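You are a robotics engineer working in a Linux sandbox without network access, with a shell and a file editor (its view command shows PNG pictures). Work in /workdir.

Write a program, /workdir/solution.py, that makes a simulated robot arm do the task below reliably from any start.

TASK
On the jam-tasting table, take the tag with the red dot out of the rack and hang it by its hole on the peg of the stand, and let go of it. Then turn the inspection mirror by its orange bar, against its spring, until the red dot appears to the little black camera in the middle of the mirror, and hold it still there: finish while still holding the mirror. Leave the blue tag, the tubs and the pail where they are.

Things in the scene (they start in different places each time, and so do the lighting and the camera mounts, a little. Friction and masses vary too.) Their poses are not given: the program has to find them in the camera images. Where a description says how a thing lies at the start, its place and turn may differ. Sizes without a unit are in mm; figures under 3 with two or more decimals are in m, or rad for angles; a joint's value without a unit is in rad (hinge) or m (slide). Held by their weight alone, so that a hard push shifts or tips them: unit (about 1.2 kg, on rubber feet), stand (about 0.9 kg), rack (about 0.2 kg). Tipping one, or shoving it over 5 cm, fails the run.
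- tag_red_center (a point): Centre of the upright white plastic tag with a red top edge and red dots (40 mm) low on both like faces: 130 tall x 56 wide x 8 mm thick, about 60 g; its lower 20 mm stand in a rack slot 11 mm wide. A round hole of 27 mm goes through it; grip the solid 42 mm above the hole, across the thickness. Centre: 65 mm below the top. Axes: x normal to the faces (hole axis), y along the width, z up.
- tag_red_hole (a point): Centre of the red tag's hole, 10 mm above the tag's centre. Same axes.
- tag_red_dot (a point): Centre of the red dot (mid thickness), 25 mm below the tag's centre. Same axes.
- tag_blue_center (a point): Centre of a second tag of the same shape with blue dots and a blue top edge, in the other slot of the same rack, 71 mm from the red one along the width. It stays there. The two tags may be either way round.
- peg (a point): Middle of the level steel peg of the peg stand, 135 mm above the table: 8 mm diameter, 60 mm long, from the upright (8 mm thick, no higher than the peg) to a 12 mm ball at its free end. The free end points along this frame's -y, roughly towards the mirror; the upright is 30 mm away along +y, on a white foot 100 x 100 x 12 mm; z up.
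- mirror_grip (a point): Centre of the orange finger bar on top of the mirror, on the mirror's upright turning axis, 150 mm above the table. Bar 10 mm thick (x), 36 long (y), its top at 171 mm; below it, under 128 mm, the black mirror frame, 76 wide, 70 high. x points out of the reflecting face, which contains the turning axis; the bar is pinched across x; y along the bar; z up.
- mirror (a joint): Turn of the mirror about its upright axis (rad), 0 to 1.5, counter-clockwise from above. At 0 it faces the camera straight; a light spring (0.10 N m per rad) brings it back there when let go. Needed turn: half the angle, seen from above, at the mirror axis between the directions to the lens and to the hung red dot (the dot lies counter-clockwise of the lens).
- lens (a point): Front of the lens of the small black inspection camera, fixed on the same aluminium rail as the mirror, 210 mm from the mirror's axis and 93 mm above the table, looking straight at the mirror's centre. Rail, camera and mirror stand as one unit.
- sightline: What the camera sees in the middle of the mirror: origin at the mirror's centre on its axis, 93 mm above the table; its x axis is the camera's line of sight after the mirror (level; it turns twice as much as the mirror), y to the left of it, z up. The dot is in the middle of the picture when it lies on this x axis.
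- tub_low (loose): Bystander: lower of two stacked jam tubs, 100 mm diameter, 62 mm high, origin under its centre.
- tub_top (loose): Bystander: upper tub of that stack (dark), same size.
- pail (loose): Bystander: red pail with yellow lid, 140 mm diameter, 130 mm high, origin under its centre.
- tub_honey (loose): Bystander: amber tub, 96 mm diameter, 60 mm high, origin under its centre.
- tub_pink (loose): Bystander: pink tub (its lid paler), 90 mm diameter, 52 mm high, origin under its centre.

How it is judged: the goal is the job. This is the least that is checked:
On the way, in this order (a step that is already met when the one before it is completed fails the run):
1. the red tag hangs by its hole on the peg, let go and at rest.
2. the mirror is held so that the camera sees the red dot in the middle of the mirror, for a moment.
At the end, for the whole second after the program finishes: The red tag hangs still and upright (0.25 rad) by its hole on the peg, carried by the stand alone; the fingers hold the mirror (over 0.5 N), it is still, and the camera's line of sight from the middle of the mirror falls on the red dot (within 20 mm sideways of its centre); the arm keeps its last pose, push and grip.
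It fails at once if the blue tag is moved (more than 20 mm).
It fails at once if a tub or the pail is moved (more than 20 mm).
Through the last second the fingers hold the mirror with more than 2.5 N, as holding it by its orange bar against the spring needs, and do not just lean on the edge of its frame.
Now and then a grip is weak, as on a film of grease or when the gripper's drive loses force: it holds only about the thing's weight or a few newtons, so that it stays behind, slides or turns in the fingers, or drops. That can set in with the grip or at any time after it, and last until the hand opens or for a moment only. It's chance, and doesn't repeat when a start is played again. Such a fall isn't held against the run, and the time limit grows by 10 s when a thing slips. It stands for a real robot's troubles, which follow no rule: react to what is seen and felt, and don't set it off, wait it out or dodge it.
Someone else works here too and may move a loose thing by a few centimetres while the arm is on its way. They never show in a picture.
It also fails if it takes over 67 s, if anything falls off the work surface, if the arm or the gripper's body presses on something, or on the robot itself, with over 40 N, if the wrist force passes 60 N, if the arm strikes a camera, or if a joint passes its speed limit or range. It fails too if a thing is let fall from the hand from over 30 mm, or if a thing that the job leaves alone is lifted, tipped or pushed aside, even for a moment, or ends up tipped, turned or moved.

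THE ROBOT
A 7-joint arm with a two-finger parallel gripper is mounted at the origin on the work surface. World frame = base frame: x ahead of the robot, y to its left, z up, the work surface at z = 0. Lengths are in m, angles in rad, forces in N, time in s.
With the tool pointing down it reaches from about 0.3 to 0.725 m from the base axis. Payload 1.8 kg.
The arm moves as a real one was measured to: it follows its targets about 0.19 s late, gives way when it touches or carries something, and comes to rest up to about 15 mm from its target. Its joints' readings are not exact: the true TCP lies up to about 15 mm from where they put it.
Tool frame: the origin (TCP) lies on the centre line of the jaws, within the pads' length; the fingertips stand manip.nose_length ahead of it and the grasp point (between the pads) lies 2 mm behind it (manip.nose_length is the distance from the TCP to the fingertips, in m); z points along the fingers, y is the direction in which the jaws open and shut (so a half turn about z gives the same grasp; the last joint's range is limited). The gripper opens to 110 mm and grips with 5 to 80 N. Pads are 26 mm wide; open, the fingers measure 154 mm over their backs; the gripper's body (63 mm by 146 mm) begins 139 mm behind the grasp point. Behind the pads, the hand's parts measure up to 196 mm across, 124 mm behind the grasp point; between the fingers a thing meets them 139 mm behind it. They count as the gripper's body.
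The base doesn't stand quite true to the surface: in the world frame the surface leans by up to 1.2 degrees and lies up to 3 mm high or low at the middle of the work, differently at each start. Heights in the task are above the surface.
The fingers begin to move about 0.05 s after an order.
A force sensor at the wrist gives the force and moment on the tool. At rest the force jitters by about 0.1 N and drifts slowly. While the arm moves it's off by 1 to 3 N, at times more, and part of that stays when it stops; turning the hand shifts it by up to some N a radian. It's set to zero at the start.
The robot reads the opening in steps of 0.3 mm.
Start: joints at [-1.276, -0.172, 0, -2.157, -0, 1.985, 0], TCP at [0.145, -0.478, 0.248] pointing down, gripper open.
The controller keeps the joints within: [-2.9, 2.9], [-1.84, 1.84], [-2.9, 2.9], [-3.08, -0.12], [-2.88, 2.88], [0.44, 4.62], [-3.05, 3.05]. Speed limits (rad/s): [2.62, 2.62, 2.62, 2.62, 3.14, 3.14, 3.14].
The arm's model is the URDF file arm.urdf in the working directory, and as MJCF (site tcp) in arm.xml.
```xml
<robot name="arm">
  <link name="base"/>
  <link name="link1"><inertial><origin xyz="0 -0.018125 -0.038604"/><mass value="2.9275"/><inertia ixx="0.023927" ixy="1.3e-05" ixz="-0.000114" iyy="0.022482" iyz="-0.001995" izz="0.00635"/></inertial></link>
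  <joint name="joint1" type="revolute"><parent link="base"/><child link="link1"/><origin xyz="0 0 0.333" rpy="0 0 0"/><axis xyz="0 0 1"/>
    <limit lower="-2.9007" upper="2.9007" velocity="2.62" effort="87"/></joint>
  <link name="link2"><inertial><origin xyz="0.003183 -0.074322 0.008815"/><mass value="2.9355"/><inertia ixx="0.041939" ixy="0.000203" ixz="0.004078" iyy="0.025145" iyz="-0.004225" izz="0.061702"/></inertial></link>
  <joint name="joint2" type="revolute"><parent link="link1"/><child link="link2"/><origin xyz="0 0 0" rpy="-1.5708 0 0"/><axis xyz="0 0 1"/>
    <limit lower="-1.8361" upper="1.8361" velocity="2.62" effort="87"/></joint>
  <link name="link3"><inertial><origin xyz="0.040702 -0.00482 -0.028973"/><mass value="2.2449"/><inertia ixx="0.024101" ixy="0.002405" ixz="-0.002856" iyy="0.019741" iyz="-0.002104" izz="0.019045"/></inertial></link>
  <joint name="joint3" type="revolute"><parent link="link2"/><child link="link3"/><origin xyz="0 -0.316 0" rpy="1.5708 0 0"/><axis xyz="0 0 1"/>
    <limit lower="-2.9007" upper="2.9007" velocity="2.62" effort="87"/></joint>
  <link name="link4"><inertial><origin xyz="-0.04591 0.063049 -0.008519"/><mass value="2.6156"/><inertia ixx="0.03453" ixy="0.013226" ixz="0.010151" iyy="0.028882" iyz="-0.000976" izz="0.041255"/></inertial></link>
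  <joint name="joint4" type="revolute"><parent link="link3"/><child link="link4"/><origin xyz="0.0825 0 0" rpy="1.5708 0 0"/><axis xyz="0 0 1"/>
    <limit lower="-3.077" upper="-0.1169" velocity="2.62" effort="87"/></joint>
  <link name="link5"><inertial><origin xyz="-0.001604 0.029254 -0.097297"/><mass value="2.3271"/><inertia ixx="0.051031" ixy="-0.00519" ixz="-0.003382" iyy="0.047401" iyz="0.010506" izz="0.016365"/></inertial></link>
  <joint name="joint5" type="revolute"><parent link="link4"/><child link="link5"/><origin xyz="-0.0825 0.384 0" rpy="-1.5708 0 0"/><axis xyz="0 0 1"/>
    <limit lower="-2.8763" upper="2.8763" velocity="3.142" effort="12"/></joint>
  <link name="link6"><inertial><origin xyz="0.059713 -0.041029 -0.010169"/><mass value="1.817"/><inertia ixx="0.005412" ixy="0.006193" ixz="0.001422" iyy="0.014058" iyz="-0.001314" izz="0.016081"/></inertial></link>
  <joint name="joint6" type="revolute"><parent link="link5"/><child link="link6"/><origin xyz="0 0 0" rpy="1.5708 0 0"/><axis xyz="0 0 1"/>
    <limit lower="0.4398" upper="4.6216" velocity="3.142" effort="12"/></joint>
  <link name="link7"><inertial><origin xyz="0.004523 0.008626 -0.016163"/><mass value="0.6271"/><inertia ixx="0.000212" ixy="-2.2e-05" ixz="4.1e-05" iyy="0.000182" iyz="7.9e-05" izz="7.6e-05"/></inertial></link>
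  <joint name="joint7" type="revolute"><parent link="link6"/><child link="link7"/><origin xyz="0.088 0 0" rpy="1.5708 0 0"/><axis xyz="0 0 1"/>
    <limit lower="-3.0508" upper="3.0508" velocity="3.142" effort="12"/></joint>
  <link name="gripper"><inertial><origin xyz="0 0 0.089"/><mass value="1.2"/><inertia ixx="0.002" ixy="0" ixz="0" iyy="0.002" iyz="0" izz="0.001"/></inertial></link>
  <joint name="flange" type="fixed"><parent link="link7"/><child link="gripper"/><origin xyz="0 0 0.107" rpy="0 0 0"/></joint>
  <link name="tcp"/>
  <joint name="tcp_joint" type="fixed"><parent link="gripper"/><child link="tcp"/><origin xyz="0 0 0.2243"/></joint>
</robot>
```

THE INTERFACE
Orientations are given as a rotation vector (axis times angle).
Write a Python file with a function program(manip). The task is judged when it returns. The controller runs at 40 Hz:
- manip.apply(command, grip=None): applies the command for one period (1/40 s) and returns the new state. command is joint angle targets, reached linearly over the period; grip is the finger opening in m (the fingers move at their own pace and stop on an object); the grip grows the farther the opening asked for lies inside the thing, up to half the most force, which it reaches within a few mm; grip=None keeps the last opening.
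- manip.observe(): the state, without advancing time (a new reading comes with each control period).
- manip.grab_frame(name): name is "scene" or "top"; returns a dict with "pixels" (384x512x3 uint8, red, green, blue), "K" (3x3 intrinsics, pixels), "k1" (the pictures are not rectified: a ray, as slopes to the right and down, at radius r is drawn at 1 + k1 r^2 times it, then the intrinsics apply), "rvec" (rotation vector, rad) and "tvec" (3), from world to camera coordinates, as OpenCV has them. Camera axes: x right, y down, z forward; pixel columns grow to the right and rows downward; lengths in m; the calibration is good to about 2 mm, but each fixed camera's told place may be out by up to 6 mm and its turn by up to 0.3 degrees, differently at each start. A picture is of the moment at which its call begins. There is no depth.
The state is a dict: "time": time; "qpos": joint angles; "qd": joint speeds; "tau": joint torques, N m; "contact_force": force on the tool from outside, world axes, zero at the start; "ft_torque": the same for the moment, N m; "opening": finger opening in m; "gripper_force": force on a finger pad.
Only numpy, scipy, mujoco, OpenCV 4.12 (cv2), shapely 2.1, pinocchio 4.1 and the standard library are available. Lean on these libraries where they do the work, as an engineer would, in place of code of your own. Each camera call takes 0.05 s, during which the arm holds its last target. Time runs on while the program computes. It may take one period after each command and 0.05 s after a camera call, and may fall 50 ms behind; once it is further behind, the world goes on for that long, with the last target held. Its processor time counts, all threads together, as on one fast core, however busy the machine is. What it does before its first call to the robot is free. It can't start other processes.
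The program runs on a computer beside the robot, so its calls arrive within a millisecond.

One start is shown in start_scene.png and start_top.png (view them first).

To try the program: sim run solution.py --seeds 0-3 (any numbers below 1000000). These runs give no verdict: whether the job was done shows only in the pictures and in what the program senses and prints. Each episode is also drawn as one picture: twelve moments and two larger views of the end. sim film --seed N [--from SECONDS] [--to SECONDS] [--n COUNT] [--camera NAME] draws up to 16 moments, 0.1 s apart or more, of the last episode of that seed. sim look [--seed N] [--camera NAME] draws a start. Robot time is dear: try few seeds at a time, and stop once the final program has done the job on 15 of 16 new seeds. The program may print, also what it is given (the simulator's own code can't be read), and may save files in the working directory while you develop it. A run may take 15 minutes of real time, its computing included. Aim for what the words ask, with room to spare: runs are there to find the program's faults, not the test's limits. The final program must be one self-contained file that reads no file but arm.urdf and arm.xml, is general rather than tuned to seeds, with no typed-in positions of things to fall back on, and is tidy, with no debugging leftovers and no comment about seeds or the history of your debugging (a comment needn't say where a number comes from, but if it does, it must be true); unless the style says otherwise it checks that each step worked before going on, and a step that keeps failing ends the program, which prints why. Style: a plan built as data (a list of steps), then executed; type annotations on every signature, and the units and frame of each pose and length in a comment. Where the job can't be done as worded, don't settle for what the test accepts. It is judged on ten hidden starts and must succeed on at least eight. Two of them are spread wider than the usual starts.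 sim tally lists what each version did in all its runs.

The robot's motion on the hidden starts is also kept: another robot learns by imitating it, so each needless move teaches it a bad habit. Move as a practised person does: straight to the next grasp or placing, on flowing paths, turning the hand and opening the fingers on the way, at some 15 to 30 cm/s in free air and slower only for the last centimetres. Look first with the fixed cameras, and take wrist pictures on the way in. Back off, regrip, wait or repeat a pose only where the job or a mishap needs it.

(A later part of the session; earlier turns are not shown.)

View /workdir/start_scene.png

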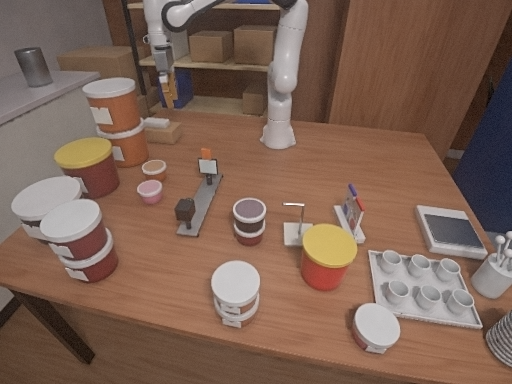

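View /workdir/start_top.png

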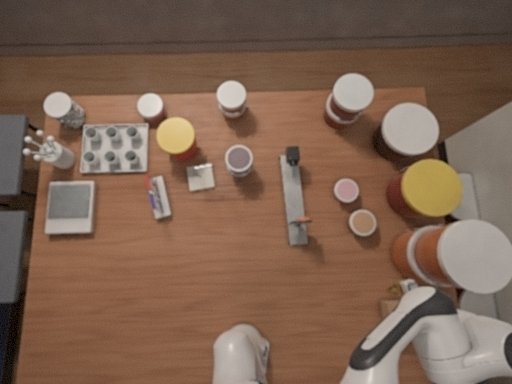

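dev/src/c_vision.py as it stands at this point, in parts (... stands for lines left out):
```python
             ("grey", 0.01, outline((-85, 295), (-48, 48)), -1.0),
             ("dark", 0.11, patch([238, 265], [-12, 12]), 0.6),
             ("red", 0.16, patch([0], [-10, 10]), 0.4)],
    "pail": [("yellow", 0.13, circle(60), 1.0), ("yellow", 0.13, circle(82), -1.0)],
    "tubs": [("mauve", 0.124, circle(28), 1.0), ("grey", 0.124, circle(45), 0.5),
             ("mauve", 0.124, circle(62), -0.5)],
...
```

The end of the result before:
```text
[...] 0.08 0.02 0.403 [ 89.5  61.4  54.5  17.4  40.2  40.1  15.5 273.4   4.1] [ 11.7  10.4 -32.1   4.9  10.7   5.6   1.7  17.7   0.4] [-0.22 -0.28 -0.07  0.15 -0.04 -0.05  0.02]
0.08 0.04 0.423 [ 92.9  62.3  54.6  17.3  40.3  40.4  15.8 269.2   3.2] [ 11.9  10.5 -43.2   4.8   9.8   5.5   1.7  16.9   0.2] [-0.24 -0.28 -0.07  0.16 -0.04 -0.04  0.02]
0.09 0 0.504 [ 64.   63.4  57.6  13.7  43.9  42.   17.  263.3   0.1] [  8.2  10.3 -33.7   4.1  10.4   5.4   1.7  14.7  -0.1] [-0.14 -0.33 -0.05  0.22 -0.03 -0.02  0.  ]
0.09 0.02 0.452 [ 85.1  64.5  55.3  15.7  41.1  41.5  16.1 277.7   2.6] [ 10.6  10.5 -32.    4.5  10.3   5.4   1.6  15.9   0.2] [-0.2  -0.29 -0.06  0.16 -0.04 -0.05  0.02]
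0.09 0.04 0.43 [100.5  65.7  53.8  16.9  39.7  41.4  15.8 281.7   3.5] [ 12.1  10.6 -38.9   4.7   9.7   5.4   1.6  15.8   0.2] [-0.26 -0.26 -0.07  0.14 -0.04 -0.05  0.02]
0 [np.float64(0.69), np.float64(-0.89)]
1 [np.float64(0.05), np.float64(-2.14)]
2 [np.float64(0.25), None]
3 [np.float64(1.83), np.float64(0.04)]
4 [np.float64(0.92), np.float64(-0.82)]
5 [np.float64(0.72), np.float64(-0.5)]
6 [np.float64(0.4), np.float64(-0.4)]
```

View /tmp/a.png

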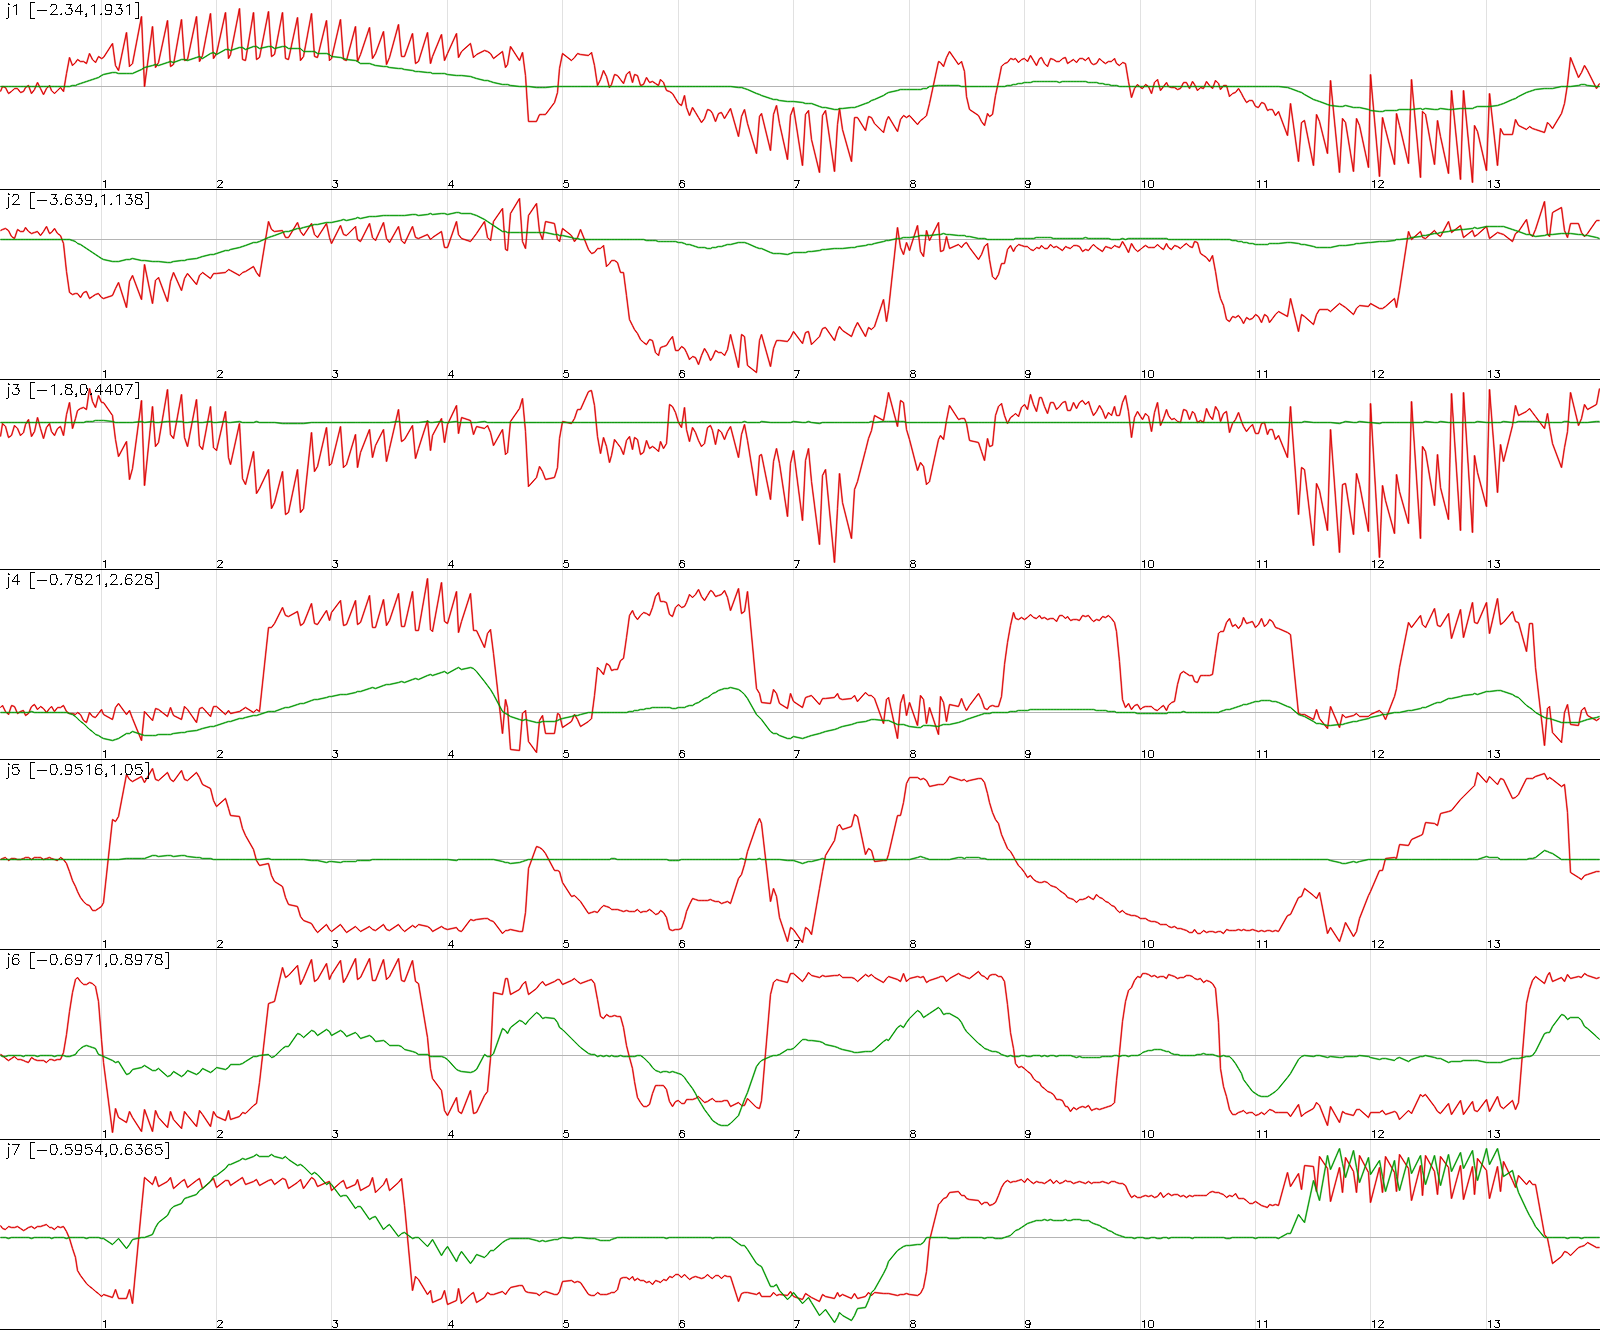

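```bash
cd /workdir; cat > dev/ident3.py <<'E'
from view import *
import mujoco
from scipy.optimize import least_squares
M=mujoco.MjModel.from_xml_path('/workdir/arm.xml');M.opt.timestep=.005;M.opt.gravity[:]=0;M.dof_solref[:]=(.01,1);M.dof_solimp[:,:2]=.999;D=mujoco.MjData(M)
def prep(t,C,Q):
    ts=np.arange(0,t[-1],.005);J=[];G=[]
    for x in ts[::5]:
        q=np.array([np.interp(x,t,Q[:,j]) for j in range(7)]);J.append(KIN.jacobian(q));KIN.inertia(q);G.append(KIN.data.qfrc_bias.copy())
    return t,C,Q,ts,J,G
L=[l for l in rec(0)['log'] if l[2]['time']<14]
A=prep(np.array([l[2]['time'] for l in L]),np.array([l[0] for l in L]),np.array([l[2]['qpos'] for l in L]))
log=pickle.load(open('/workdir/dev/explore.pkl','rb'))[0][:620]
B=prep(np.array([l[1]['time'] for l in log]),np.array([l[0] for l in log]),np.array([l[1]['qpos'] for l in log]))
def sim(p,X):
    t,C,Q,ts,Js,G=X;dl,kq,kx,kr,dq,dx,dr,fl,bl=p[:9]
    tt=np.ravel(np.c_[t-.025,t-1e-6]);CC=np.stack([np.vstack([C[:1],C[:-1]]),C],1).reshape(-1,7)
    U=np.array([np.interp(ts-dl,tt,CC[:,j]) for j in range(7)]).T
    mujoco.mj_resetData(M,D);D.qpos[:]=Q0;o=[]
    for i,u in enumerate(U):
        if i%5==0:
            J=Js[i//5];g=G[i//5];a=J[:3].T@J[:3];b=J[3:].T@J[3:];K=S.JOINT_SPRING*kq+400*kx*a+15*kr*b;Dm=S.JOINT_DAMPER*dq+37*dx*a+2*dr*b
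            M.dof_frictionloss[:]=np.maximum(p[9:16]+fl*abs(g),.01)
        o.append(D.qpos.copy());D.qfrc_applied[:]=K@(u-D.qpos)-Dm@D.qvel-bl*g;mujoco.mj_step(M,D)
    o=np.array(o);return np.array([np.interp(t,ts,o[:,j]) for j in range(7)]).T-Q
p0=np.array([.08,1,1,1,1,1,1,.035,.035,.8,.05,.6,.05,.85,.55,.4])
f=lambda p:np.r_[sim(p,A).ravel(),sim(p,B).ravel()]*1e3
print(f(p0).std())
r=least_squares(f,p0,diff_step=.02,x_scale=np.maximum(p0,.03),max_nfev=12,loss='soft_l1');print(r.x,r.fun.std(),r.fun.reshape(-1,7).std(0))
E
time OMP_NUM_THREADS=1 python dev/ident3.py
```

```text
5.575421619919575
[ 0.083  1.988  0.985  1.25   1.95   0.858  1.21   0.051  0.037  1.65  -0.043  1.398  0.088  1.921  1.25   0.641] 3.7450725064833152 [3.135 2.891 4.374 2.569 1.875 1.272 2.636]

real	0m13.248s
user	0m13.173s
sys	0m0.064s
```

```bash
cd /workdir; python - <<'E'
f='dev/src/a_head.py';s=open(f).read()
s=s.replace('''    def inertia(self, joints: Array) -> Array:
''','''    def dynamics(self, joints: Array) -> tuple[Array, Array]:
        """Mass matrix (kg m^2) and gravity torques (N m)."""
''').replace('''row, axis)
        return out''','''row, axis)
        return out, self.data.qfrc_bias.copy()''')
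open(f,'w').write(s)

f='dev/src/e_arm.py';s=open(f).read()
s=s.replace("FRICTION = np.array([0.85, 0.8, 0.75, 0.88, 0.8, 0.63, 0.4])  # N m","FRICTION = np.array([0.8, 0.05, 0.6, 0.05, 0.85, 0.55, 0.4])  # N m\nLOAD_LOSS = 0.035  # share of the gravity torque lost to friction, and as much to sag")
s=s.replace("np.diag([400.0] * 3 + [15.0] * 3)","np.diag([350.0] * 3 + [13.0] * 3)").replace("np.diag([37.0] * 3 + [2.0] * 3)","np.diag([32.0] * 3 + [1.75] * 3)")
s=s.replace('''        torque = (self.kinematics.inertia(target) @ speeding + damper @ speed + self.effort
                  + 0.8 * FRICTION * np.tanh((speed + 4 * error) / 0.008))
''','''        inertia, gravity = self.kinematics.dynamics(target)
        friction = (FRICTION + LOAD_LOSS * np.abs(gravity)) * np.tanh((speed + 4 * error) / 0.008)
        torque = (0.85 * inertia @ speeding + damper @ speed + 0.85 * friction
                  + LOAD_LOSS * gravity + self.effort)
''')
s=s.replace('''        self.offsets += 0.12 * (self.world.mean[AT["joints"]] - self.offsets)
''','''        if not self.yielding:
            self.offsets += 0.15 * (self.world.mean[AT["joints"]] - self.offsets)
''')
s=s.replace("self.effort += 2.5 * (PERIOD + hold) * spring @ np.clip(error, -0.01, 0.01)","self.effort += 2.0 * (PERIOD + hold) * spring @ np.clip(error, -0.006, 0.006)")
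open(f,'w').write(s)

f='dev/src/c_vision.py';s=open(f).read()
s=s.replace('''    "pail": [("yellow"''','''    "tag": [("red", 0.008, patch([-33, -17], [-8, 8]), 1.0),  # lying flat, its top along x
            ("grey", 0.008, patch([-57, 28, 44], [-19, 0, 19]), 1.0),
            ("grey", 0.004, outline((-80, 80), (-43, 43)), -0.7)],
    "pail": [("yellow"''')
open(f,'w').write(s)

f='dev/src/d_world.py';s=open(f).read()
s=s.replace('''            trial.reset(body, place, PRIOR[body])
            trial.known.add(body)
''','''            trial.put(body, place)
''')
s=s.replace('''    def hand_tag_over(''','''    def put(self, body: str, place: Array) -> None:
        """Start a thing afresh at x, y (m) and a heading (rad) on the table; the tag is
        then taken to lie flat."""
        self.known.add(body)
        if body == "tag":
            seat = pose((place[0], place[1], 0.004), (0, 0, place[2] + np.pi))
            self.seat_tag("table", seat @ pose(turn=(0, -np.pi / 2, 0)),
                          (0.004, 0.01, 0.01, 0.1, 0.06, 0.06))
        else:
            self.reset(body, place, PRIOR[body])

    def hand_tag_over(''')
open(f,'w').write(s)
E
cat > dev/src/f_job.py <<'E'


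# --------------------------------------------------------------------------- the job

FREE_SPEED, NEAR_SPEED, FINE_SPEED = 0.27, 0.17, 0.07  # m/s
SLICE = 0.012  # s of picture work started in each control period
TRAVEL_HEIGHT = 0.23  # m above the table: the fingertips clear the bar and the hung tag
CLEAR_HEIGHT = 0.163  # m above the table: a carried tag clears everything in its way
FINGER_ROOM = 0.03  # m: how much wider than a thing the fingers open for it
TAG_SIZE = np.array([0.008, 0.056, 0.13])  # m, along the tag's axes
TAG_GRIP = np.array([0.0, 0.0, 0.049])  # m, tag frame: where the TCP holds the upright tag
HOLE = np.array([0.0, 0.0, 0.01])  # m, tag frame
DOT = np.array([0.0, 0.0, -0.025])  # m, tag frame
BAR_THICKNESS = 0.01  # m
BAR_GRIP = np.array([0.0, 0.0, 0.154])  # m, unit frame: where the TCP holds the bar
BAR_TURN = 0.02  # rad: the bar is gripped just off the mirror's end stop
PEG_HEIGHT = 0.135  # m, stand frame
BEFORE_PEG, ON_PEG = -0.084, -0.034  # m along the stand's y: the tag's middle plane
HANG_DROP = 0.0095  # m from the peg's axis down to the centre of a hanging tag's hole
FIRM_GRIP = 15.0  # N on a pad
ALL_ROUND = np.arange(-np.pi, np.pi, 0.1)  # rad
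ROUND_THINGS = ("pail", "tubs")


class Trouble(Exception):
    """A step didn't work."""


class Pilot:
    """Moves the arm and keeps the world up to date at the same time."""

    def __init__(self, manip: Any) -> None:
        self.world = World(Kinematics())
        self.arm = Arm(manip, self.world)
        self.cameras = Cameras(manip)
        self.work: Work | None = None  # picture work running beside the motion
        self.routine: Callable[[], Work] | None = None  # picture work to repeat
        self.interval, self.routine_at = 0.0, -1.0  # s
        self.forces: deque[Array] = deque(maxlen=8)  # N, world axes
        self.hand_seen = False

    # ---- time

    def tick(self) -> None:
        """One control period, with a slice of the picture work."""
        self.arm.step()
        self.forces.append(np.array(self.arm.state["contact_force"]))
        if self.work is None and self.routine and self.arm.now >= self.routine_at + self.interval:
            self.work, self.routine_at = self.routine(), self.arm.now
        until = time.thread_time() + SLICE
        while self.work is not None and time.thread_time() < until:
            if next(self.work, "done") == "done":
                self.work = None

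    def watch(self, routine: Callable[[], Work], interval: float) -> None:
        """Repeat some picture work at an interval (s) from now on."""
        self.routine, self.interval = routine, interval

    def stop_watching(self) -> None:
        self.work = self.routine = None

    def finish(self, work: Work) -> Any:
        """Run picture work to its end while the arm goes on; returns its result."""
        self.stop_watching()
        while True:
            until = time.thread_time() + SLICE
            try:
                while time.thread_time() < until:
                    next(work)
            except StopIteration as end:
                return end.value
            self.tick()

    def wait(self, done: Callable[[], bool], limit: float) -> bool:
        """Go on until a condition holds, for at most a time (s). Says whether it held."""
        until = self.arm.now + limit
        while not done():
            if self.arm.now >= until:
                return False
            self.tick()
        return True

    # ---- moving

    def move(self, goal: Callable[[], Array], speed: float, overlap: float = 0.0,
             guards: Sequence[Callable[[], None]] = (), within: float | None = None) -> None:
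        """Stroke to an aim at a speed (m/s), following its estimate as pictures come in.
        Returns `overlap` (s) before the end, so that the next stroke blends in; or, if
        `within` (m) is given, when the hand is that near. Guards raise Trouble."""
        arm = self.arm
        end = arm.now + arm.head_for(goal(), speed) - overlap
        while arm.now < end or (within and arm.now < end + 0.8
                                and np.linalg.norm(arm.miss()[:3]) > within):
            self.tick()
            for guard in guards:
                guard()
            change = np.abs(goal() - arm.goal)
            if change[:3].max() > 0.0003 or change[3:].max() > 0.001:
                span = arm.head_for(goal(), NEAR_SPEED)
                if change[:3].max() > 0.008:
                    end = max(end, arm.now + span - overlap / 2)

    def height(self, aim: Array) -> float:
        """Height (m) of an aim above the table."""
        return float(carry(inverse(self.world.pose("table")), aim[:3])[2])

    def level(self, aim: Array, height: float) -> Array:
        """The aim moved up or down to a height (m) above the table."""
        rise = self.world.pose("table")[:3, 2] * (height - self.height(aim))
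        return aim + np.r_[rise, 0, 0, 0]

    def rise(self, height: float, speed: float, overlap: float,
             guards: Sequence[Callable[[], None]] = ()) -> None:
        """Go straight up to a height (m) above the table, if below it."""
        top = self.level(self.arm.goal, height)
        if self.height(self.arm.goal) < height - 0.005:
            self.move(lambda: top, speed, overlap, guards)

    def force(self, count: int = 4) -> Array:
        """Wrist force (N, world axes), averaged over the last periods."""
        return np.mean(list(self.forces)[-count:], axis=0)

    def no_bump(self, limit: float, axes: Array) -> Callable[[], None]:
        """Guard against a change of force (N) along any of some world directions."""
        before = self.force(8)

        def guard() -> None:
            if (axes @ (self.force() - before)).max() > limit:
                raise Trouble("it ran into something")
        return guard

    def stays_put(self, body: str) -> Callable[[], None]:
        """Guard against a thing being moved while the hand closes in on it."""
        before = self.world.pose(body)

        def guard() -> None:
            change = difference(self.world.pose(body), before)
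            if np.linalg.norm(change[:3]) > 0.008 or abs(change[5]) > 0.1:
                raise Trouble(f"the {body} was moved")
        return guard

    def close(self) -> None:
        self.arm.yielding, self.arm.grip = True, 0.0
        self.wait(lambda: self.arm.state["gripper_force"] > 2 * FIRM_GRIP, 0.6)

    def open(self, thickness: float) -> None:
        """Let go of a thing of a thickness (m)."""
        self.arm.grip = thickness + FINGER_ROOM
        self.wait(lambda: self.arm.state["opening"] > thickness + FINGER_ROOM / 2, 1.0)
        self.arm.yielding = False

    # ---- looking

    def snap(self, name: str) -> Picture:
        self.arm.step(hold=2 * PERIOD)
        return self.cameras.take(name)

    def refine(self, picture: Picture, body: str, shrinks: Sequence[int]) -> Work:
        """Update the world from one view if the drawing fits it; says whether it did."""
        trial = self.world.copy()
        score, = yield from trial.fit([(picture, body)], shrinks)
        if score > POOR_MATCH:
            self.world.adopt(trial)
        return score > POOR_MATCH

    def keep_track(self, scene: Picture, body: str) -> Work:
        """Find a thing again if it's no longer where it was."""
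        world = self.world
        match = world.match(scene, body)
        yield
        if match is None or match.explained > GOOD_MATCH:
            return
        pictures = [scene, self.snap("top")]
        place = world.mean[AT[body]]
        turns = np.zeros(1) if body in ROUND_THINGS else np.arange(-0.6, 0.61, 0.1)
        trial, _ = yield from world.locate(pictures, body, place, (0.09, 0.09), place[2] + turns)
        if trial is world:
            return
        parts = [body] + ["tag"] * (world.tag_parent == body) + ["mirror"] * (body == "unit")
        scores = yield from trial.fit([(p, part) for p in pictures for part in parts], (2, 1, 1, 1))
        if scores[0] > max(match.explained + 0.04, POOR_MATCH):
            world.adopt(trial)

    def see_held_tag(self, scene: Picture) -> Work:
        """Measure how the tag sits in the fingers; it may have slid or turned."""
        world = self.world
        seat = world.tag_seat @ pose(world.mean[AT["tag"]][:3], world.mean[AT["tag"]][3:])
        pinched = np.abs(seat[1, :3])
        free = np.r_[1 - pinched, pinched]
        steady = world.copy()
        steady.loosen("tag", free * np.repeat((0.0002, 0.002), 3))
        score, = yield from steady.fit([(scene, "tag")], (1, 1, 1))

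        starts = [seat]
        if score < GOOD_MATCH:
            slips = [pose(turn=(0, turn, 0)) @ pose(-seat[:3, 2] * slide) @ seat
                     for slide in (0, 0.012, 0.024) for turn in np.arange(-0.6, 0.61, 0.15)]
            ranks = []
            for slip in slips:
                trial = world.copy()
                trial.seat_tag("hand", slip, PRIOR["tag"])
                match = trial.match(scene, "tag")
                ranks.append(match.explained if match else 0.0)
                yield
            starts = [slips[i] for i in np.argsort(ranks)[-2:]]
        best, best_score = steady, score + 0.025
        for start in starts:
            trial = world.copy()
            trial.seat_tag("hand", start, free * (0.004, 0.004, 0.012, 0.1, 0.1, 0.1) + 0.0005)
            found, = yield from trial.fit([(scene, "tag")], (2, 2, 1, 1, 1))
            slipped = difference(trial.pose("tag", scene.joints), steady.pose("tag", scene.joints))
            if found > best_score and np.linalg.norm(slipped[:3]) > 0.003:
                best, best_score = trial, found
        if best_score > POOR_MATCH + 0.025:
            world.adopt(best)

    def look(self, bodies: Sequence[str], wrist: bool = False) -> Work:
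        """One round of looking: at things that may have been moved, and at the hand."""
        scene = self.snap("scene")
        for body in bodies:
            if body in self.world.known:
                yield from self.keep_track(scene, body)
        self.world.loosen("joints", [0.0004] * 7)
        shrinks = (2, 1, 1) if self.hand_seen else (4, 4, 4, 2, 2, 1, 1)
        self.hand_seen |= yield from self.refine(scene, "hand", shrinks)
        if self.world.tag_parent == "hand":
            yield from self.see_held_tag(scene)
        if wrist and self.hand_seen:
            yield from self.refine(self.snap("top"), "wrist", (2, 2, 1, 1))


UP = np.array([[0.0, 0.0, 1.0]])


class Job(Pilot):
    """The actions, checks and recoveries that the plan is made of."""

    def __init__(self, manip: Any) -> None:
        super().__init__(manip)
        self.across = 0  # the tag's axis that the jaws close along
        self.facing = np.pi / 2  # rad: heading of the tag's x axis in the stand frame
        self.grasp = np.eye(4)  # the TCP's pose in the tag frame
        self.bar_side = -np.pi / 2  # rad: heading of the tool in the mirror frame
        self.nudge = np.zeros(3)  # m, stand frame: shift of the aim after a missed peg
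        self.misses = 0
        self.tag_hangs = False

    # ---- where things go

    def tag_at_peg(self, along: float, drop: float = 0.0) -> Array:
        """Pose, in the stand frame, of the upright tag with its hole on the peg's line,
        at a distance along y and a drop below it (m)."""
        return pose(np.array([0, along, PEG_HEIGHT - drop]) - HOLE, (0, 0, self.facing))

    def tag_in_hand(self) -> Array:
        """Pose of the tag in the tool frame."""
        return inverse(self.arm.hand()) @ self.world.pose("tag", self.arm.state["qpos"])

    def peg_aim(self, along: float, drop: float = 0.0) -> Array:
        """Aim that brings the held tag to the peg's line (m, as for `tag_at_peg`)."""
        tag = self.world.pose("stand") @ pose(self.nudge) @ self.tag_at_peg(along, drop)
        return aim_of(tag @ inverse(self.tag_in_hand()), self.peg_heading)

    def standoff(self) -> float:
        """Where along the stand's y (m) to come down: well before the ball, but clear of
        the tubs and the pail."""
        stand = inverse(self.world.pose("stand"))
        along = BEFORE_PEG
        for body, radius in (("tubs", 0.05), ("pail", 0.07)):
            if body in self.world.known:
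                x, y, _ = (stand @ self.world.pose(body))[:3, 3]
                aside = max(abs(x) - TAG_SIZE[1] / 2, 0)
                if y < along and aside < radius + 0.012:
                    along = max(along, y + np.sqrt((radius + 0.012) ** 2 - aside ** 2))
        return min(along, BEFORE_PEG + 0.009)

    def carry_height(self) -> float:
        """Height (m) of the TCP above the table at which the held tag clears everything."""
        corners = carry(self.tag_in_hand(), SOLIDS["tag"][0].corners)
        return CLEAR_HEIGHT + np.linalg.norm(corners, axis=1).max()

    def dot_in_unit(self) -> Array:
        """The hung dot (m) in the unit frame, whose x points from the mirror to the lens."""
        return carry(inverse(self.world.pose("unit")) @ self.world.pose("tag"), DOT)

    def bar_aim(self, turn: float) -> Array:
        """Aim that holds the bar with the mirror at a turn (rad)."""
        unit = self.world.pose("unit")
        hand = unit @ pose(BAR_GRIP, (0, 0, turn + self.bar_side)) @ pose(turn=(np.pi, 0, 0))
        return aim_of(hand, heading(unit[:3, 0]) + turn + self.bar_side)

    def turn_left(self) -> float:
        """How much farther (rad) the held mirror has to turn."""
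        mirror = inverse(self.world.pose("unit")) @ self.world.pose("mirror", self.arm.state["qpos"])
        return heading(self.dot_in_unit()) % (2 * np.pi) / 2 - heading(mirror[:3, 0])

    # ---- actions

    def survey(self) -> None:
        """Find everything; the estimates are refined while the arm sets off."""
        world = self.world
        pictures = [self.cameras.take(name) for name in ("scene", "top")]
        for picture in pictures:
            world.learn_wood(picture)
        for body in (*ROUND_THINGS, "unit", "rack", "stand"):
            headings = np.zeros(1) if body in ROUND_THINGS else ALL_ROUND
            if body == "stand":
                headings = world.mean[AT["unit"]][2] + np.arange(-1.0, 1.01, 0.1)
            trial, score = self.finish(world.locate(pictures, body, WORK_MIDDLE, (0.42, 0.55), headings))
            if score > POOR_MATCH:
                world.adopt(trial)
        world.known |= {"tag", "mirror"}
        self.work = world.fit([(p, body) for p in pictures for body in
                               ("rack", "tag", "stand", "unit", "mirror")], (2, 2, 1, 1, 1))

    def choose_grasp(self) -> float:
        """Set the grasp for the tag as it stands or lies; returns the hand's heading (rad)."""
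        tag = self.world.pose("tag")
        if self.world.tag_parent == "table":
            return self.choose_flat_grasp()
        side = np.pi / 2 * np.sign(np.cos(heading(tag[:3, 1]) - self.world.mean[AT["stand"]][2]))
        self.across, self.grasp = 0, pose(TAG_GRIP, (0, 0, side)) @ pose(turn=(np.pi, 0, 0))
        self.facing, self.peg_heading = -side, self.world.mean[AT["stand"]][2]
        return aim_of(tag @ self.grasp, self.peg_heading)[3]

    def choose_flat_grasp(self) -> float:
        """For a tag lying flat: a leaning grip across its width that is free of things,
        and from which the arm can stand it up before the peg."""
        world, kinematics = self.world, self.world.kinematics
        tag, stand = world.pose("tag"), world.pose("stand")
        width = TAG_SIZE[1] + FINGER_ROOM
        pieces = world.solids("hand", width) + [box((-55, 55), (-55, 55), (-400, -212))]
        skin = np.vstack([np.linspace(a, b, 5) for piece in pieces
                          for a, b in itertools.combinations(piece.corners, 2)])
        things = [piece.planes @ inverse(world.pose(body))
                  for body in world.known & {"rack", "stand", "unit", "mirror", *ROUND_THINGS}
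                  for piece in SOLIDS[body] if piece.corners[:, 2].max() > 0.001]
        options = []
        for lean, along, flip in itertools.product((0.75, 0.55, 0.35), (0.03, 0.05, 0.01), (0, np.pi)):
            corner = np.array([-TAG_SIZE[0] / 2 + 0.001, 0, along])
            grasp = (pose(corner, (0, -np.pi / 2 - lean, 0)) @ pose((0.013, 0, -0.017))
                     @ pose(turn=(0, 0, flip)))
            points = np.c_[carry(tag @ grasp, skin), np.ones(len(skin))]
            room = min((points @ planes.T).max(1).min() for planes in things)
            if room < 0.003 or (options and lean < options[0][1]) or any(o[2] != along for o in options):
                continue
            pick = aim_of(tag @ grasp, self.arm.goal[3])
            for self.facing in (-np.pi / 2, np.pi / 2):
                hang = aim_of(stand @ self.tag_at_peg(ON_PEG) @ grasp, pick[3])
                way = [self.arm.goal, self.level(pick, TRAVEL_HEIGHT), pick,
                       self.level(pick, 0.26), self.level(hang, 0.26), hang]
                travel = kinematics.travel([hand_pose(a) for a in way], self.arm.planned)
                if np.isfinite(travel):
                    options.append((travel, lean, along, grasp, self.facing, pick[3], hang[3]))
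        if not options:
            raise Trouble("the fallen tag lies where the hand can't take it")
        _, _, _, self.grasp, self.facing, start, self.peg_heading = min(options, key=lambda o: o[0])
        self.across = 1
        return start

    def reach_tag(self) -> None:
        arm, world = self.arm, self.world
        near = self.choose_grasp()
        holder = "rack" if world.tag_parent == "rack" else "tag"
        watched = ["rack"] * (holder == "rack")

        def grasp() -> Array:
            return aim_of(world.pose("tag") @ self.grasp, near)

        arm.grip = TAG_SIZE[self.across] + FINGER_ROOM
        self.watch(lambda: self.look(watched, wrist=True), 0.5)
        self.move(lambda: self.level(grasp(), TRAVEL_HEIGHT), FREE_SPEED, overlap=0.45)
        self.watch(lambda: self.look(watched), 0.25)
        self.move(grasp, NEAR_SPEED, guards=[self.stays_put(holder), self.no_bump(7.0, UP)], within=0.0015)

    def grip_tag(self) -> None:
        self.stop_watching()
        self.close()
        self.world.hand_tag_over(self.arm.state["qpos"], self.across)

    def carry_tag(self) -> None:
        arm, held = self.arm, [self.tag_is_held]
        self.rise(self.height(arm.goal) + 0.02 * arm.yielding, 1.5 * FINE_SPEED, 0.3, held)
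        arm.yielding = False
        self.watch(lambda: self.look(["stand", *ROUND_THINGS], wrist=True), 0.45)
        self.rise(self.carry_height(), FREE_SPEED, 0.35, held)
        self.move(lambda: self.level(self.peg_aim(self.standoff()), self.carry_height()),
                  FREE_SPEED, 0.35, held)
        self.watch(lambda: self.look(["stand", "tubs"]), 0.25)
        self.move(lambda: self.peg_aim(self.standoff()), NEAR_SPEED, 0.1,
                  held + [self.stays_put("stand"), self.no_bump(5.0, UP)], within=0.0025)

    def thread_tag(self) -> None:
        against = -self.world.pose("stand")[None, :3, 1]
        guards = [self.tag_is_held, self.stays_put("stand"), self.no_bump(2.0, against)]
        self.watch(lambda: self.look(["stand"]), 0.35)
        self.move(lambda: self.peg_aim(ON_PEG), FINE_SPEED, 0.3, guards)
        self.move(lambda: self.peg_aim(ON_PEG, HANG_DROP), FINE_SPEED / 2, -0.1, guards, within=0.0015)

    def let_go_of_tag(self) -> None:
        self.stop_watching()
        self.open(TAG_SIZE[self.across])
        self.hang_tag_in(self.world)
        top = self.level(self.arm.goal, TRAVEL_HEIGHT + 0.005)
        end = self.arm.now + self.arm.head_for(top, NEAR_SPEED) - 0.3
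        self.tag_hangs = self.finish(self.see_hung_tag())
        self.wait(lambda: self.arm.now >= end, 2.0)

    def hang_tag_in(self, world: World) -> None:
        world.seat_tag("stand", self.tag_at_peg(ON_PEG, HANG_DROP), (0.008, 0.001, 0.001, 0.03, 0.05, 0.1))

    def see_hung_tag(self) -> Work:
        """Says whether the tag is seen hanging on the peg, and updates its pose."""
        self.hang_tag_in(self.world)
        return (yield from self.refine(self.snap("scene"), "tag", (2, 2, 1, 1, 1)))

    def reach_bar(self) -> None:
        arm, world = self.arm, self.world
        last_joint = heading(world.pose("unit")[:3, 3]) - heading(world.pose("unit")[:3, 0]) - 0.35
        self.bar_side = min((-np.pi / 2, np.pi / 2), key=lambda side: abs(last_joint - side))
        arm.grip = BAR_THICKNESS + FINGER_ROOM
        self.watch(lambda: self.look(["unit"], wrist=True), 0.45)
        self.move(lambda: self.level(self.bar_aim(BAR_TURN), TRAVEL_HEIGHT), FREE_SPEED, overlap=0.35)
        self.watch(lambda: self.look(["unit"]), 0.25)
        self.move(lambda: self.bar_aim(BAR_TURN), NEAR_SPEED,
                  guards=[self.stays_put("unit"), self.no_bump(7.0, UP)], within=0.0012)

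    def grip_bar(self) -> None:
        self.stop_watching()
        self.free_force = self.force(8)
        self.close()
        self.world.mirror_held = True

    def give_way(self) -> None:
        """Let the hand drift with the force from the mirror's axis, so the unit stays put."""
        push = self.force() - self.free_force
        self.arm.origin[:3] += 0.004 * PERIOD * (push - np.clip(push, -1.2, 1.2))

    def turn_hand(self, angle: float, guards: Sequence[Callable[[], None]]) -> None:
        """Turn the held mirror by an angle (rad), to rest."""
        arm = self.arm
        miss = difference(hand_pose(arm.goal), arm.kinematics.tcp(arm.state["qpos"] + arm.offsets))
        end = arm.now + DELAY + arm.head_for(arm.goal + (0, 0, 0, angle - miss[5], 0, 0),
                                             NEAR_SPEED, turn_speed=0.9)
        while arm.now < end or (arm.now < end + 0.6 and np.abs(arm.state["qd"]).max() > 0.01):
            self.tick()
            self.give_way()
            for guard in guards:
                guard()

    def turn_mirror(self) -> None:
        self.work = self.see_final_layout()
        self.turn_hand(self.turn_left(), [self.bar_is_held])
        self.finish(self.see_final_layout())
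        if abs(self.turn_left()) > 0.005:
            self.turn_hand(self.turn_left(), [self.bar_is_held])

    def see_final_layout(self) -> Work:
        """Look at the stand, the hung tag and the unit, which the hand may have shifted."""
        scene = self.snap("scene")
        yield from self.keep_track(scene, "stand")
        self.hang_tag_in(self.world)
        self.tag_hangs = yield from self.refine(scene, "tag", (2, 2, 1, 1, 1))

    # ---- checks

    def all_found(self) -> None:
        missing = {"unit", "rack", "stand"} - self.world.known
        if missing:
            raise Trouble(f"not found in the pictures: {', '.join(sorted(missing))}")

    def hand_arrived(self) -> None:
        if not self.hand_seen:
            raise Trouble("the hand wasn't found in the pictures")
        if np.linalg.norm(self.arm.miss()[:3]) > 0.005:
            raise Trouble("the hand stopped short of its goal")

    def tag_is_held(self) -> None:
        if abs(self.arm.state["opening"] - TAG_SIZE[self.across]) > 0.004:
            raise Trouble("the tag isn't between the fingers")

    def tag_is_gripped(self) -> None:
        self.tag_is_held()
        if self.arm.state["gripper_force"] < FIRM_GRIP:
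            raise Trouble("the grip on the tag is weak")

    def tag_is_hung(self) -> None:
        if not self.tag_hangs:
            raise Trouble("the tag isn't seen hanging on the peg")

    def bar_is_held(self) -> None:
        state = self.arm.state
        if abs(state["opening"] - BAR_THICKNESS) > 0.002 or state["gripper_force"] < FIRM_GRIP / 3:
            raise Trouble("the fingers don't hold the bar firmly")

    def dot_is_centred(self) -> None:
        self.bar_is_held()
        self.tag_is_hung()
        aside = 2 * abs(self.turn_left()) * np.hypot(*self.dot_in_unit()[:2])
        if aside > 0.008:
            raise Trouble(f"the line of sight is {aside / MM:.0f} mm off the dot")

    # ---- recoveries: each returns the name of the step to go on from

    def look_again(self) -> str:
        return "survey the table"

    def back_off_tag(self) -> str:
        self.rise(TRAVEL_HEIGHT - 0.03, NEAR_SPEED, 0.2)
        return "reach the tag"

    def regrip_tag(self) -> str:
        self.open(TAG_SIZE[self.across])
        if abs(self.arm.state["opening"]) > 0 and self.finish(self.find_tag()) == "rack":
            if np.linalg.norm((self.world.pose("tag") @ self.grasp - self.arm.hand())[:3, 3]) < 0.004:
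                return "grip the tag"
        return self.recover_tag()

    def recover_tag(self) -> str:
        """With the tag still in hand, back away and try again; otherwise look for it."""
        arm, world = self.arm, self.world
        if world.tag_parent == "hand" and abs(arm.state["opening"] - TAG_SIZE[self.across]) < 0.004:
            return self.back_off_peg()
        arm.yielding, arm.grip = False, TAG_SIZE[self.across] + FINGER_ROOM
        self.rise(TRAVEL_HEIGHT, NEAR_SPEED, 0.0)
        for attempt in range(3):
            parent = self.finish(self.find_tag())
            if parent is not None:
                return "reach the bar" if parent == "stand" else "reach the tag"
            if attempt == 0:
                self.wait(lambda: False, 0.5)  # it may still be tumbling
            elif attempt == 1:
                bearing = heading(arm.goal) - 0.7  # swing the arm out of the top camera's way
                aside = np.array([0.4 * np.cos(bearing), 0.4 * np.sin(bearing), 0.26, bearing, 0, 0])
                self.move(lambda: aside, FREE_SPEED)
        raise Trouble("the tag is nowhere to be seen")

    def find_tag(self) -> Work:
        """Look in the rack, on the peg and on the table; returns what now carries the tag."""
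        world = self.world
        pictures = [self.snap("scene"), self.snap("top")]
        world.known.discard("tag")
        for body in ("rack", "stand"):
            yield from self.keep_track(pictures[0], body)
        in_rack, on_peg = world.copy(), world.copy()
        in_rack.seat_tag("rack", TAG_IN_RACK, (0.002, 0.003, 0.001, 0.02, 0.06, 0.02))
        self.hang_tag_in(on_peg)
        lying, _ = yield from world.locate(pictures, "tag", WORK_MIDDLE, (0.36, 0.55), ALL_ROUND)
        best, best_score = None, POOR_MATCH + 0.1
        for trial in (in_rack, on_peg, lying.copy()):
            if trial.tag_parent == "hand":
                continue
            trial.known.add("tag")
            scores = yield from trial.fit([(p, "tag") for p in pictures], (2, 2, 1, 1, 1))
            score = max(scores[0], np.mean(scores)) if trial.tag_parent != "table" else max(scores)
            if score > best_score and trial.shows_red(pictures):
                best, best_score = trial, score
        if best is None:
            return None
        world.adopt(best)
        return world.tag_parent

    def back_off_peg(self) -> str:
        """Draw the tag back, measure the stand and the tag afresh, and shift the aim a
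        little along the scene camera's ray, where the pictures are least sure."""
        arm, world = self.arm, self.world
        tag = (inverse(world.pose("stand")) @ world.pose("tag", arm.state["qpos"]))[:3, 3]
        lined_up = abs(tag[0]) < 0.012 and abs(tag[2] - PEG_HEIGHT + HOLE[2]) < 0.015
        if not lined_up or not BEFORE_PEG - 0.02 < tag[1] < 0:
            return "carry the tag to the peg"
        back = arm.goal + np.r_[world.pose("stand")[:3, 1] * (self.standoff() - tag[1]), 0, 0, 0]
        self.move(lambda: back, FINE_SPEED, -0.1)
        scene = self.snap("scene")
        world.loosen("stand", (0.003, 0.003, 0.03))
        self.finish(self.refine(scene, "stand", (2, 1, 1, 1)))
        self.finish(self.look(["stand"], wrist=True))
        self.misses += 1
        ray = (inverse(world.camera(scene, "scene") @ world.pose("stand")))[:3, 3] - tag
        self.nudge = ray * (1, 0, 1) / np.hypot(ray[0], ray[2]) * (0, 0, 0.005, -0.005)[self.misses % 4]
        self.move(lambda: self.peg_aim(self.standoff()), FINE_SPEED, within=0.0015)
        return "thread the tag"

    def recover_bar(self) -> str:
        """Bring the mirror back to rest and let go, ready to grip again."""
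        arm, world = self.arm, self.world
        if world.mirror_held:
            mirror = inverse(world.pose("unit")) @ world.pose("mirror", arm.state["qpos"])
            if heading(mirror[:3, 0]) > 2 * BAR_TURN:
                self.turn_hand(BAR_TURN - heading(mirror[:3, 0]), [])
        world.mirror_held = False
        self.open(BAR_THICKNESS)
        if not self.tag_hangs:
            return self.recover_tag()
        self.finish(self.look(["unit"]))
        if np.linalg.norm((self.bar_aim(BAR_TURN) - arm.goal)[:3]) < 0.006:
            self.move(lambda: self.bar_aim(BAR_TURN), FINE_SPEED, 0.1, within=0.002)
            return "grip the bar"
        self.rise(TRAVEL_HEIGHT - 0.015, NEAR_SPEED, 0.2)
        return "reach the bar"


# -------------------------------------------------------------------------- the plan

@dataclass(frozen=True)
class Step:
    name: str
    action: Callable[[Job], None]
    check: Callable[[Job], None]  # raises Trouble if the action didn't work
    recovery: Callable[[Job], str]  # returns the name of the step to go on from
    tries: int = 4


PLAN = [
    Step("survey the table", Job.survey, Job.all_found, Job.look_again, tries=2),
    Step("reach the tag", Job.reach_tag, Job.hand_arrived, Job.back_off_tag),
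    Step("grip the tag", Job.grip_tag, Job.tag_is_gripped, Job.regrip_tag),
    Step("carry the tag to the peg", Job.carry_tag, Job.hand_arrived, Job.recover_tag),
    Step("thread the tag", Job.thread_tag, Job.hand_arrived, Job.recover_tag),
    Step("let go of the tag", Job.let_go_of_tag, Job.tag_is_hung, Job.recover_tag),
    Step("reach the bar", Job.reach_bar, Job.hand_arrived, Job.recover_bar),
    Step("grip the bar", Job.grip_bar, Job.bar_is_held, Job.recover_bar),
    Step("turn the mirror", Job.turn_mirror, Job.dot_is_centred, Job.recover_bar),
]


def program(manip: Any) -> None:
    job = Job(manip)
    names = [step.name for step in PLAN]
    failures: Counter[str] = Counter()
    index = 0
    while index < len(PLAN):
        step = PLAN[index]
        try:
            step.action(job)
            step.check(job)
            index += 1
        except Trouble as trouble:
            print(f"{job.arm.now:.1f} s, {step.name}: {trouble}")
            job.arm.halt()
            job.stop_watching()
            failures[step.name] += 1
            try:
                if failures[step.name] >= step.tries:
                    raise Trouble(f"'{step.name}' failed {step.tries} times")
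                index = names.index(step.recovery(job))
            except Trouble as last:
                print(f"Giving up: {last}")
                return
    print(f"Done at {job.arm.now:.1f} s: the tag hangs and the mirror is held on its dot")
E
python - <<'E'
f='/workdir/dev/src/a_head.py';s=open(f).read()
s=s.replace("import time\nfrom collections import deque","import itertools\nimport time\nfrom collections import Counter, deque").replace("dataclass, field","dataclass")
open(f,'w').write(s)
f='/workdir/dev/src/d_world.py';s=open(f).read()
s=s.replace('''    def learn_wood(''','''    def shows_red(self, pictures: list[Picture]) -> bool:
        """Whether a picture is red at the tag's top edge or dot, as it should be."""
        marks = carry(self.pose("tag", pictures[0].joints),
                      [(0, -0.02, 0.062), (0, 0, 0.062), (0, 0.02, 0.062), (0, 0, -0.025)])
        for picture in pictures:
            spots = picture.project(carry(self.camera(picture, picture.camera), marks))
            red = cv2.remap(cue(picture.pixels, "red", self.wood[picture.camera]),
                            spots[None].astype(np.float32), None, cv2.INTER_LINEAR)
            if red.max() > 0.25:
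                return True
        return False

    def learn_wood(''')
open(f,'w').write(s)
E
cat > dev/extra_stop.py <<'E'
def _extra(j):
    # pictures of the hung tag, then turn back through the mirror's stop to compare it with the estimated zero
    if not j.world.mirror_held: return
    j.stop_watching(); _REC['t_done'] = j.arm.now
    for i in range(3): j.snap('scene'); j.snap('top')
    m = inverse(j.world.pose("unit")) @ j.world.pose("mirror", j.arm.state["qpos"])
    _REC['t_stop'] = j.arm.now
    j.turn_hand(0.04 - heading(m[:3, 0]), [])
    j.arm.head_for(j.arm.goal + (0, 0, 0, -0.085, 0, 0), 0.1, turn_speed=0.08); j.wait(lambda: j.arm.state['ft_torque'][2] > 0.36, 1.6)
E
sed -i 's/for sl in(slice(0,k),slice(k,None)):/for sl in(slice(0,k+1),):/' dev/stop.py
dev/go.sh 1-4 stop; python dev/stop.py 1 2 3 4; python dev/view.py 1 >/dev/null
```

View /tmp/a.png

```text
seed 1: ran (19.52 s, 0.07 s of it while the program computed)
  peaks (forces smoothed over 0.04 s; joint_speed as a share of its limit): {'wrist_N': 2.13, 'joint_speed': 0.38}
  printed:
    Done at 15.3 s: the tag hangs and the mirror is held on its dot
    KEY 1154005
seed 2: ran (18.8 s)
  peaks (forces smoothed over 0.04 s; joint_speed as a share of its limit): {'wrist_N': 5.34, 'joint_speed': 0.35}; upsets: ['stand was moved 19 mm at 4.5 s']
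  printed:
    Done at 14.7 s: the tag hangs and the mirror is held on its dot
    KEY 1689424
seed 3: ran (19.2 s, 0.07 s of it while the program computed)
  peaks (forces smoothed over 0.04 s; joint_speed as a share of its limit): {'wrist_N': 6.37, 'joint_speed': 0.32}; upsets: ['stand was moved 25 mm at 2.9 s']
  printed:
    Done at 14.9 s: the tag hangs and the mirror is held on its dot
    KEY 1592611
seed 4: ran (20.67 s)
  peaks (forces smoothed over 0.04 s; joint_speed as a share of its limit): {'wrist_N': 4.2, 'joint_speed': 0.42}
  printed:
    Done at 16.1 s: the tag hangs and the mirror is held on its dot
    KEY 1211692
seed 1 drawn, picture: /workdir/pics/film_18_1.png
seed 2 drawn, picture: /workdir/pics/film_18_2.png
seed 3 drawn, picture: /workdir/pics/film_18_3.png
seed 4 drawn, picture: /workdir/pics/film_18_4.png
4 run
1 [ 2.339 11.866] [-0.7  6.   1.6  2.5  0.4 -2.3 -3.1  5.9  0.6  0.7 -4.4  0.2  0.4 -2.4 11.9 -0.5  3.3  3.3 -7.8 10.5 -9.2  8.7]
2 [ 1.655 14.361] [ -0.2  -0.    5.9  -0.8   3.9  -2.9  -0.8  -2.5  -4.8  -0.7   1.8  -1.7   1.5  14.7  -5.6  -4.1   9.3   6.9  -1.    9.9 -13.5   8.4]
3 [-6.556 13.64 ] [ -1.2   3.1   1.6   3.    0.1   0.1   1.6   1.4  -4.4  -2.4   3.   -0.9  -0.8   2.6 -23.7 -11.3   6.   13.6  -3.7  11.6 -21.5   8.3]
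4 [10.633 12.605] [ 1.7 -6.2  2.3  2.5 -1.4 -0.6 -0.8  4.7  1.1 -1.9  1.9  2.7  0.4 -2.3 12.8 -7.1  9.8  9.9 -7.7  6.8 -0.5  1. ]
```

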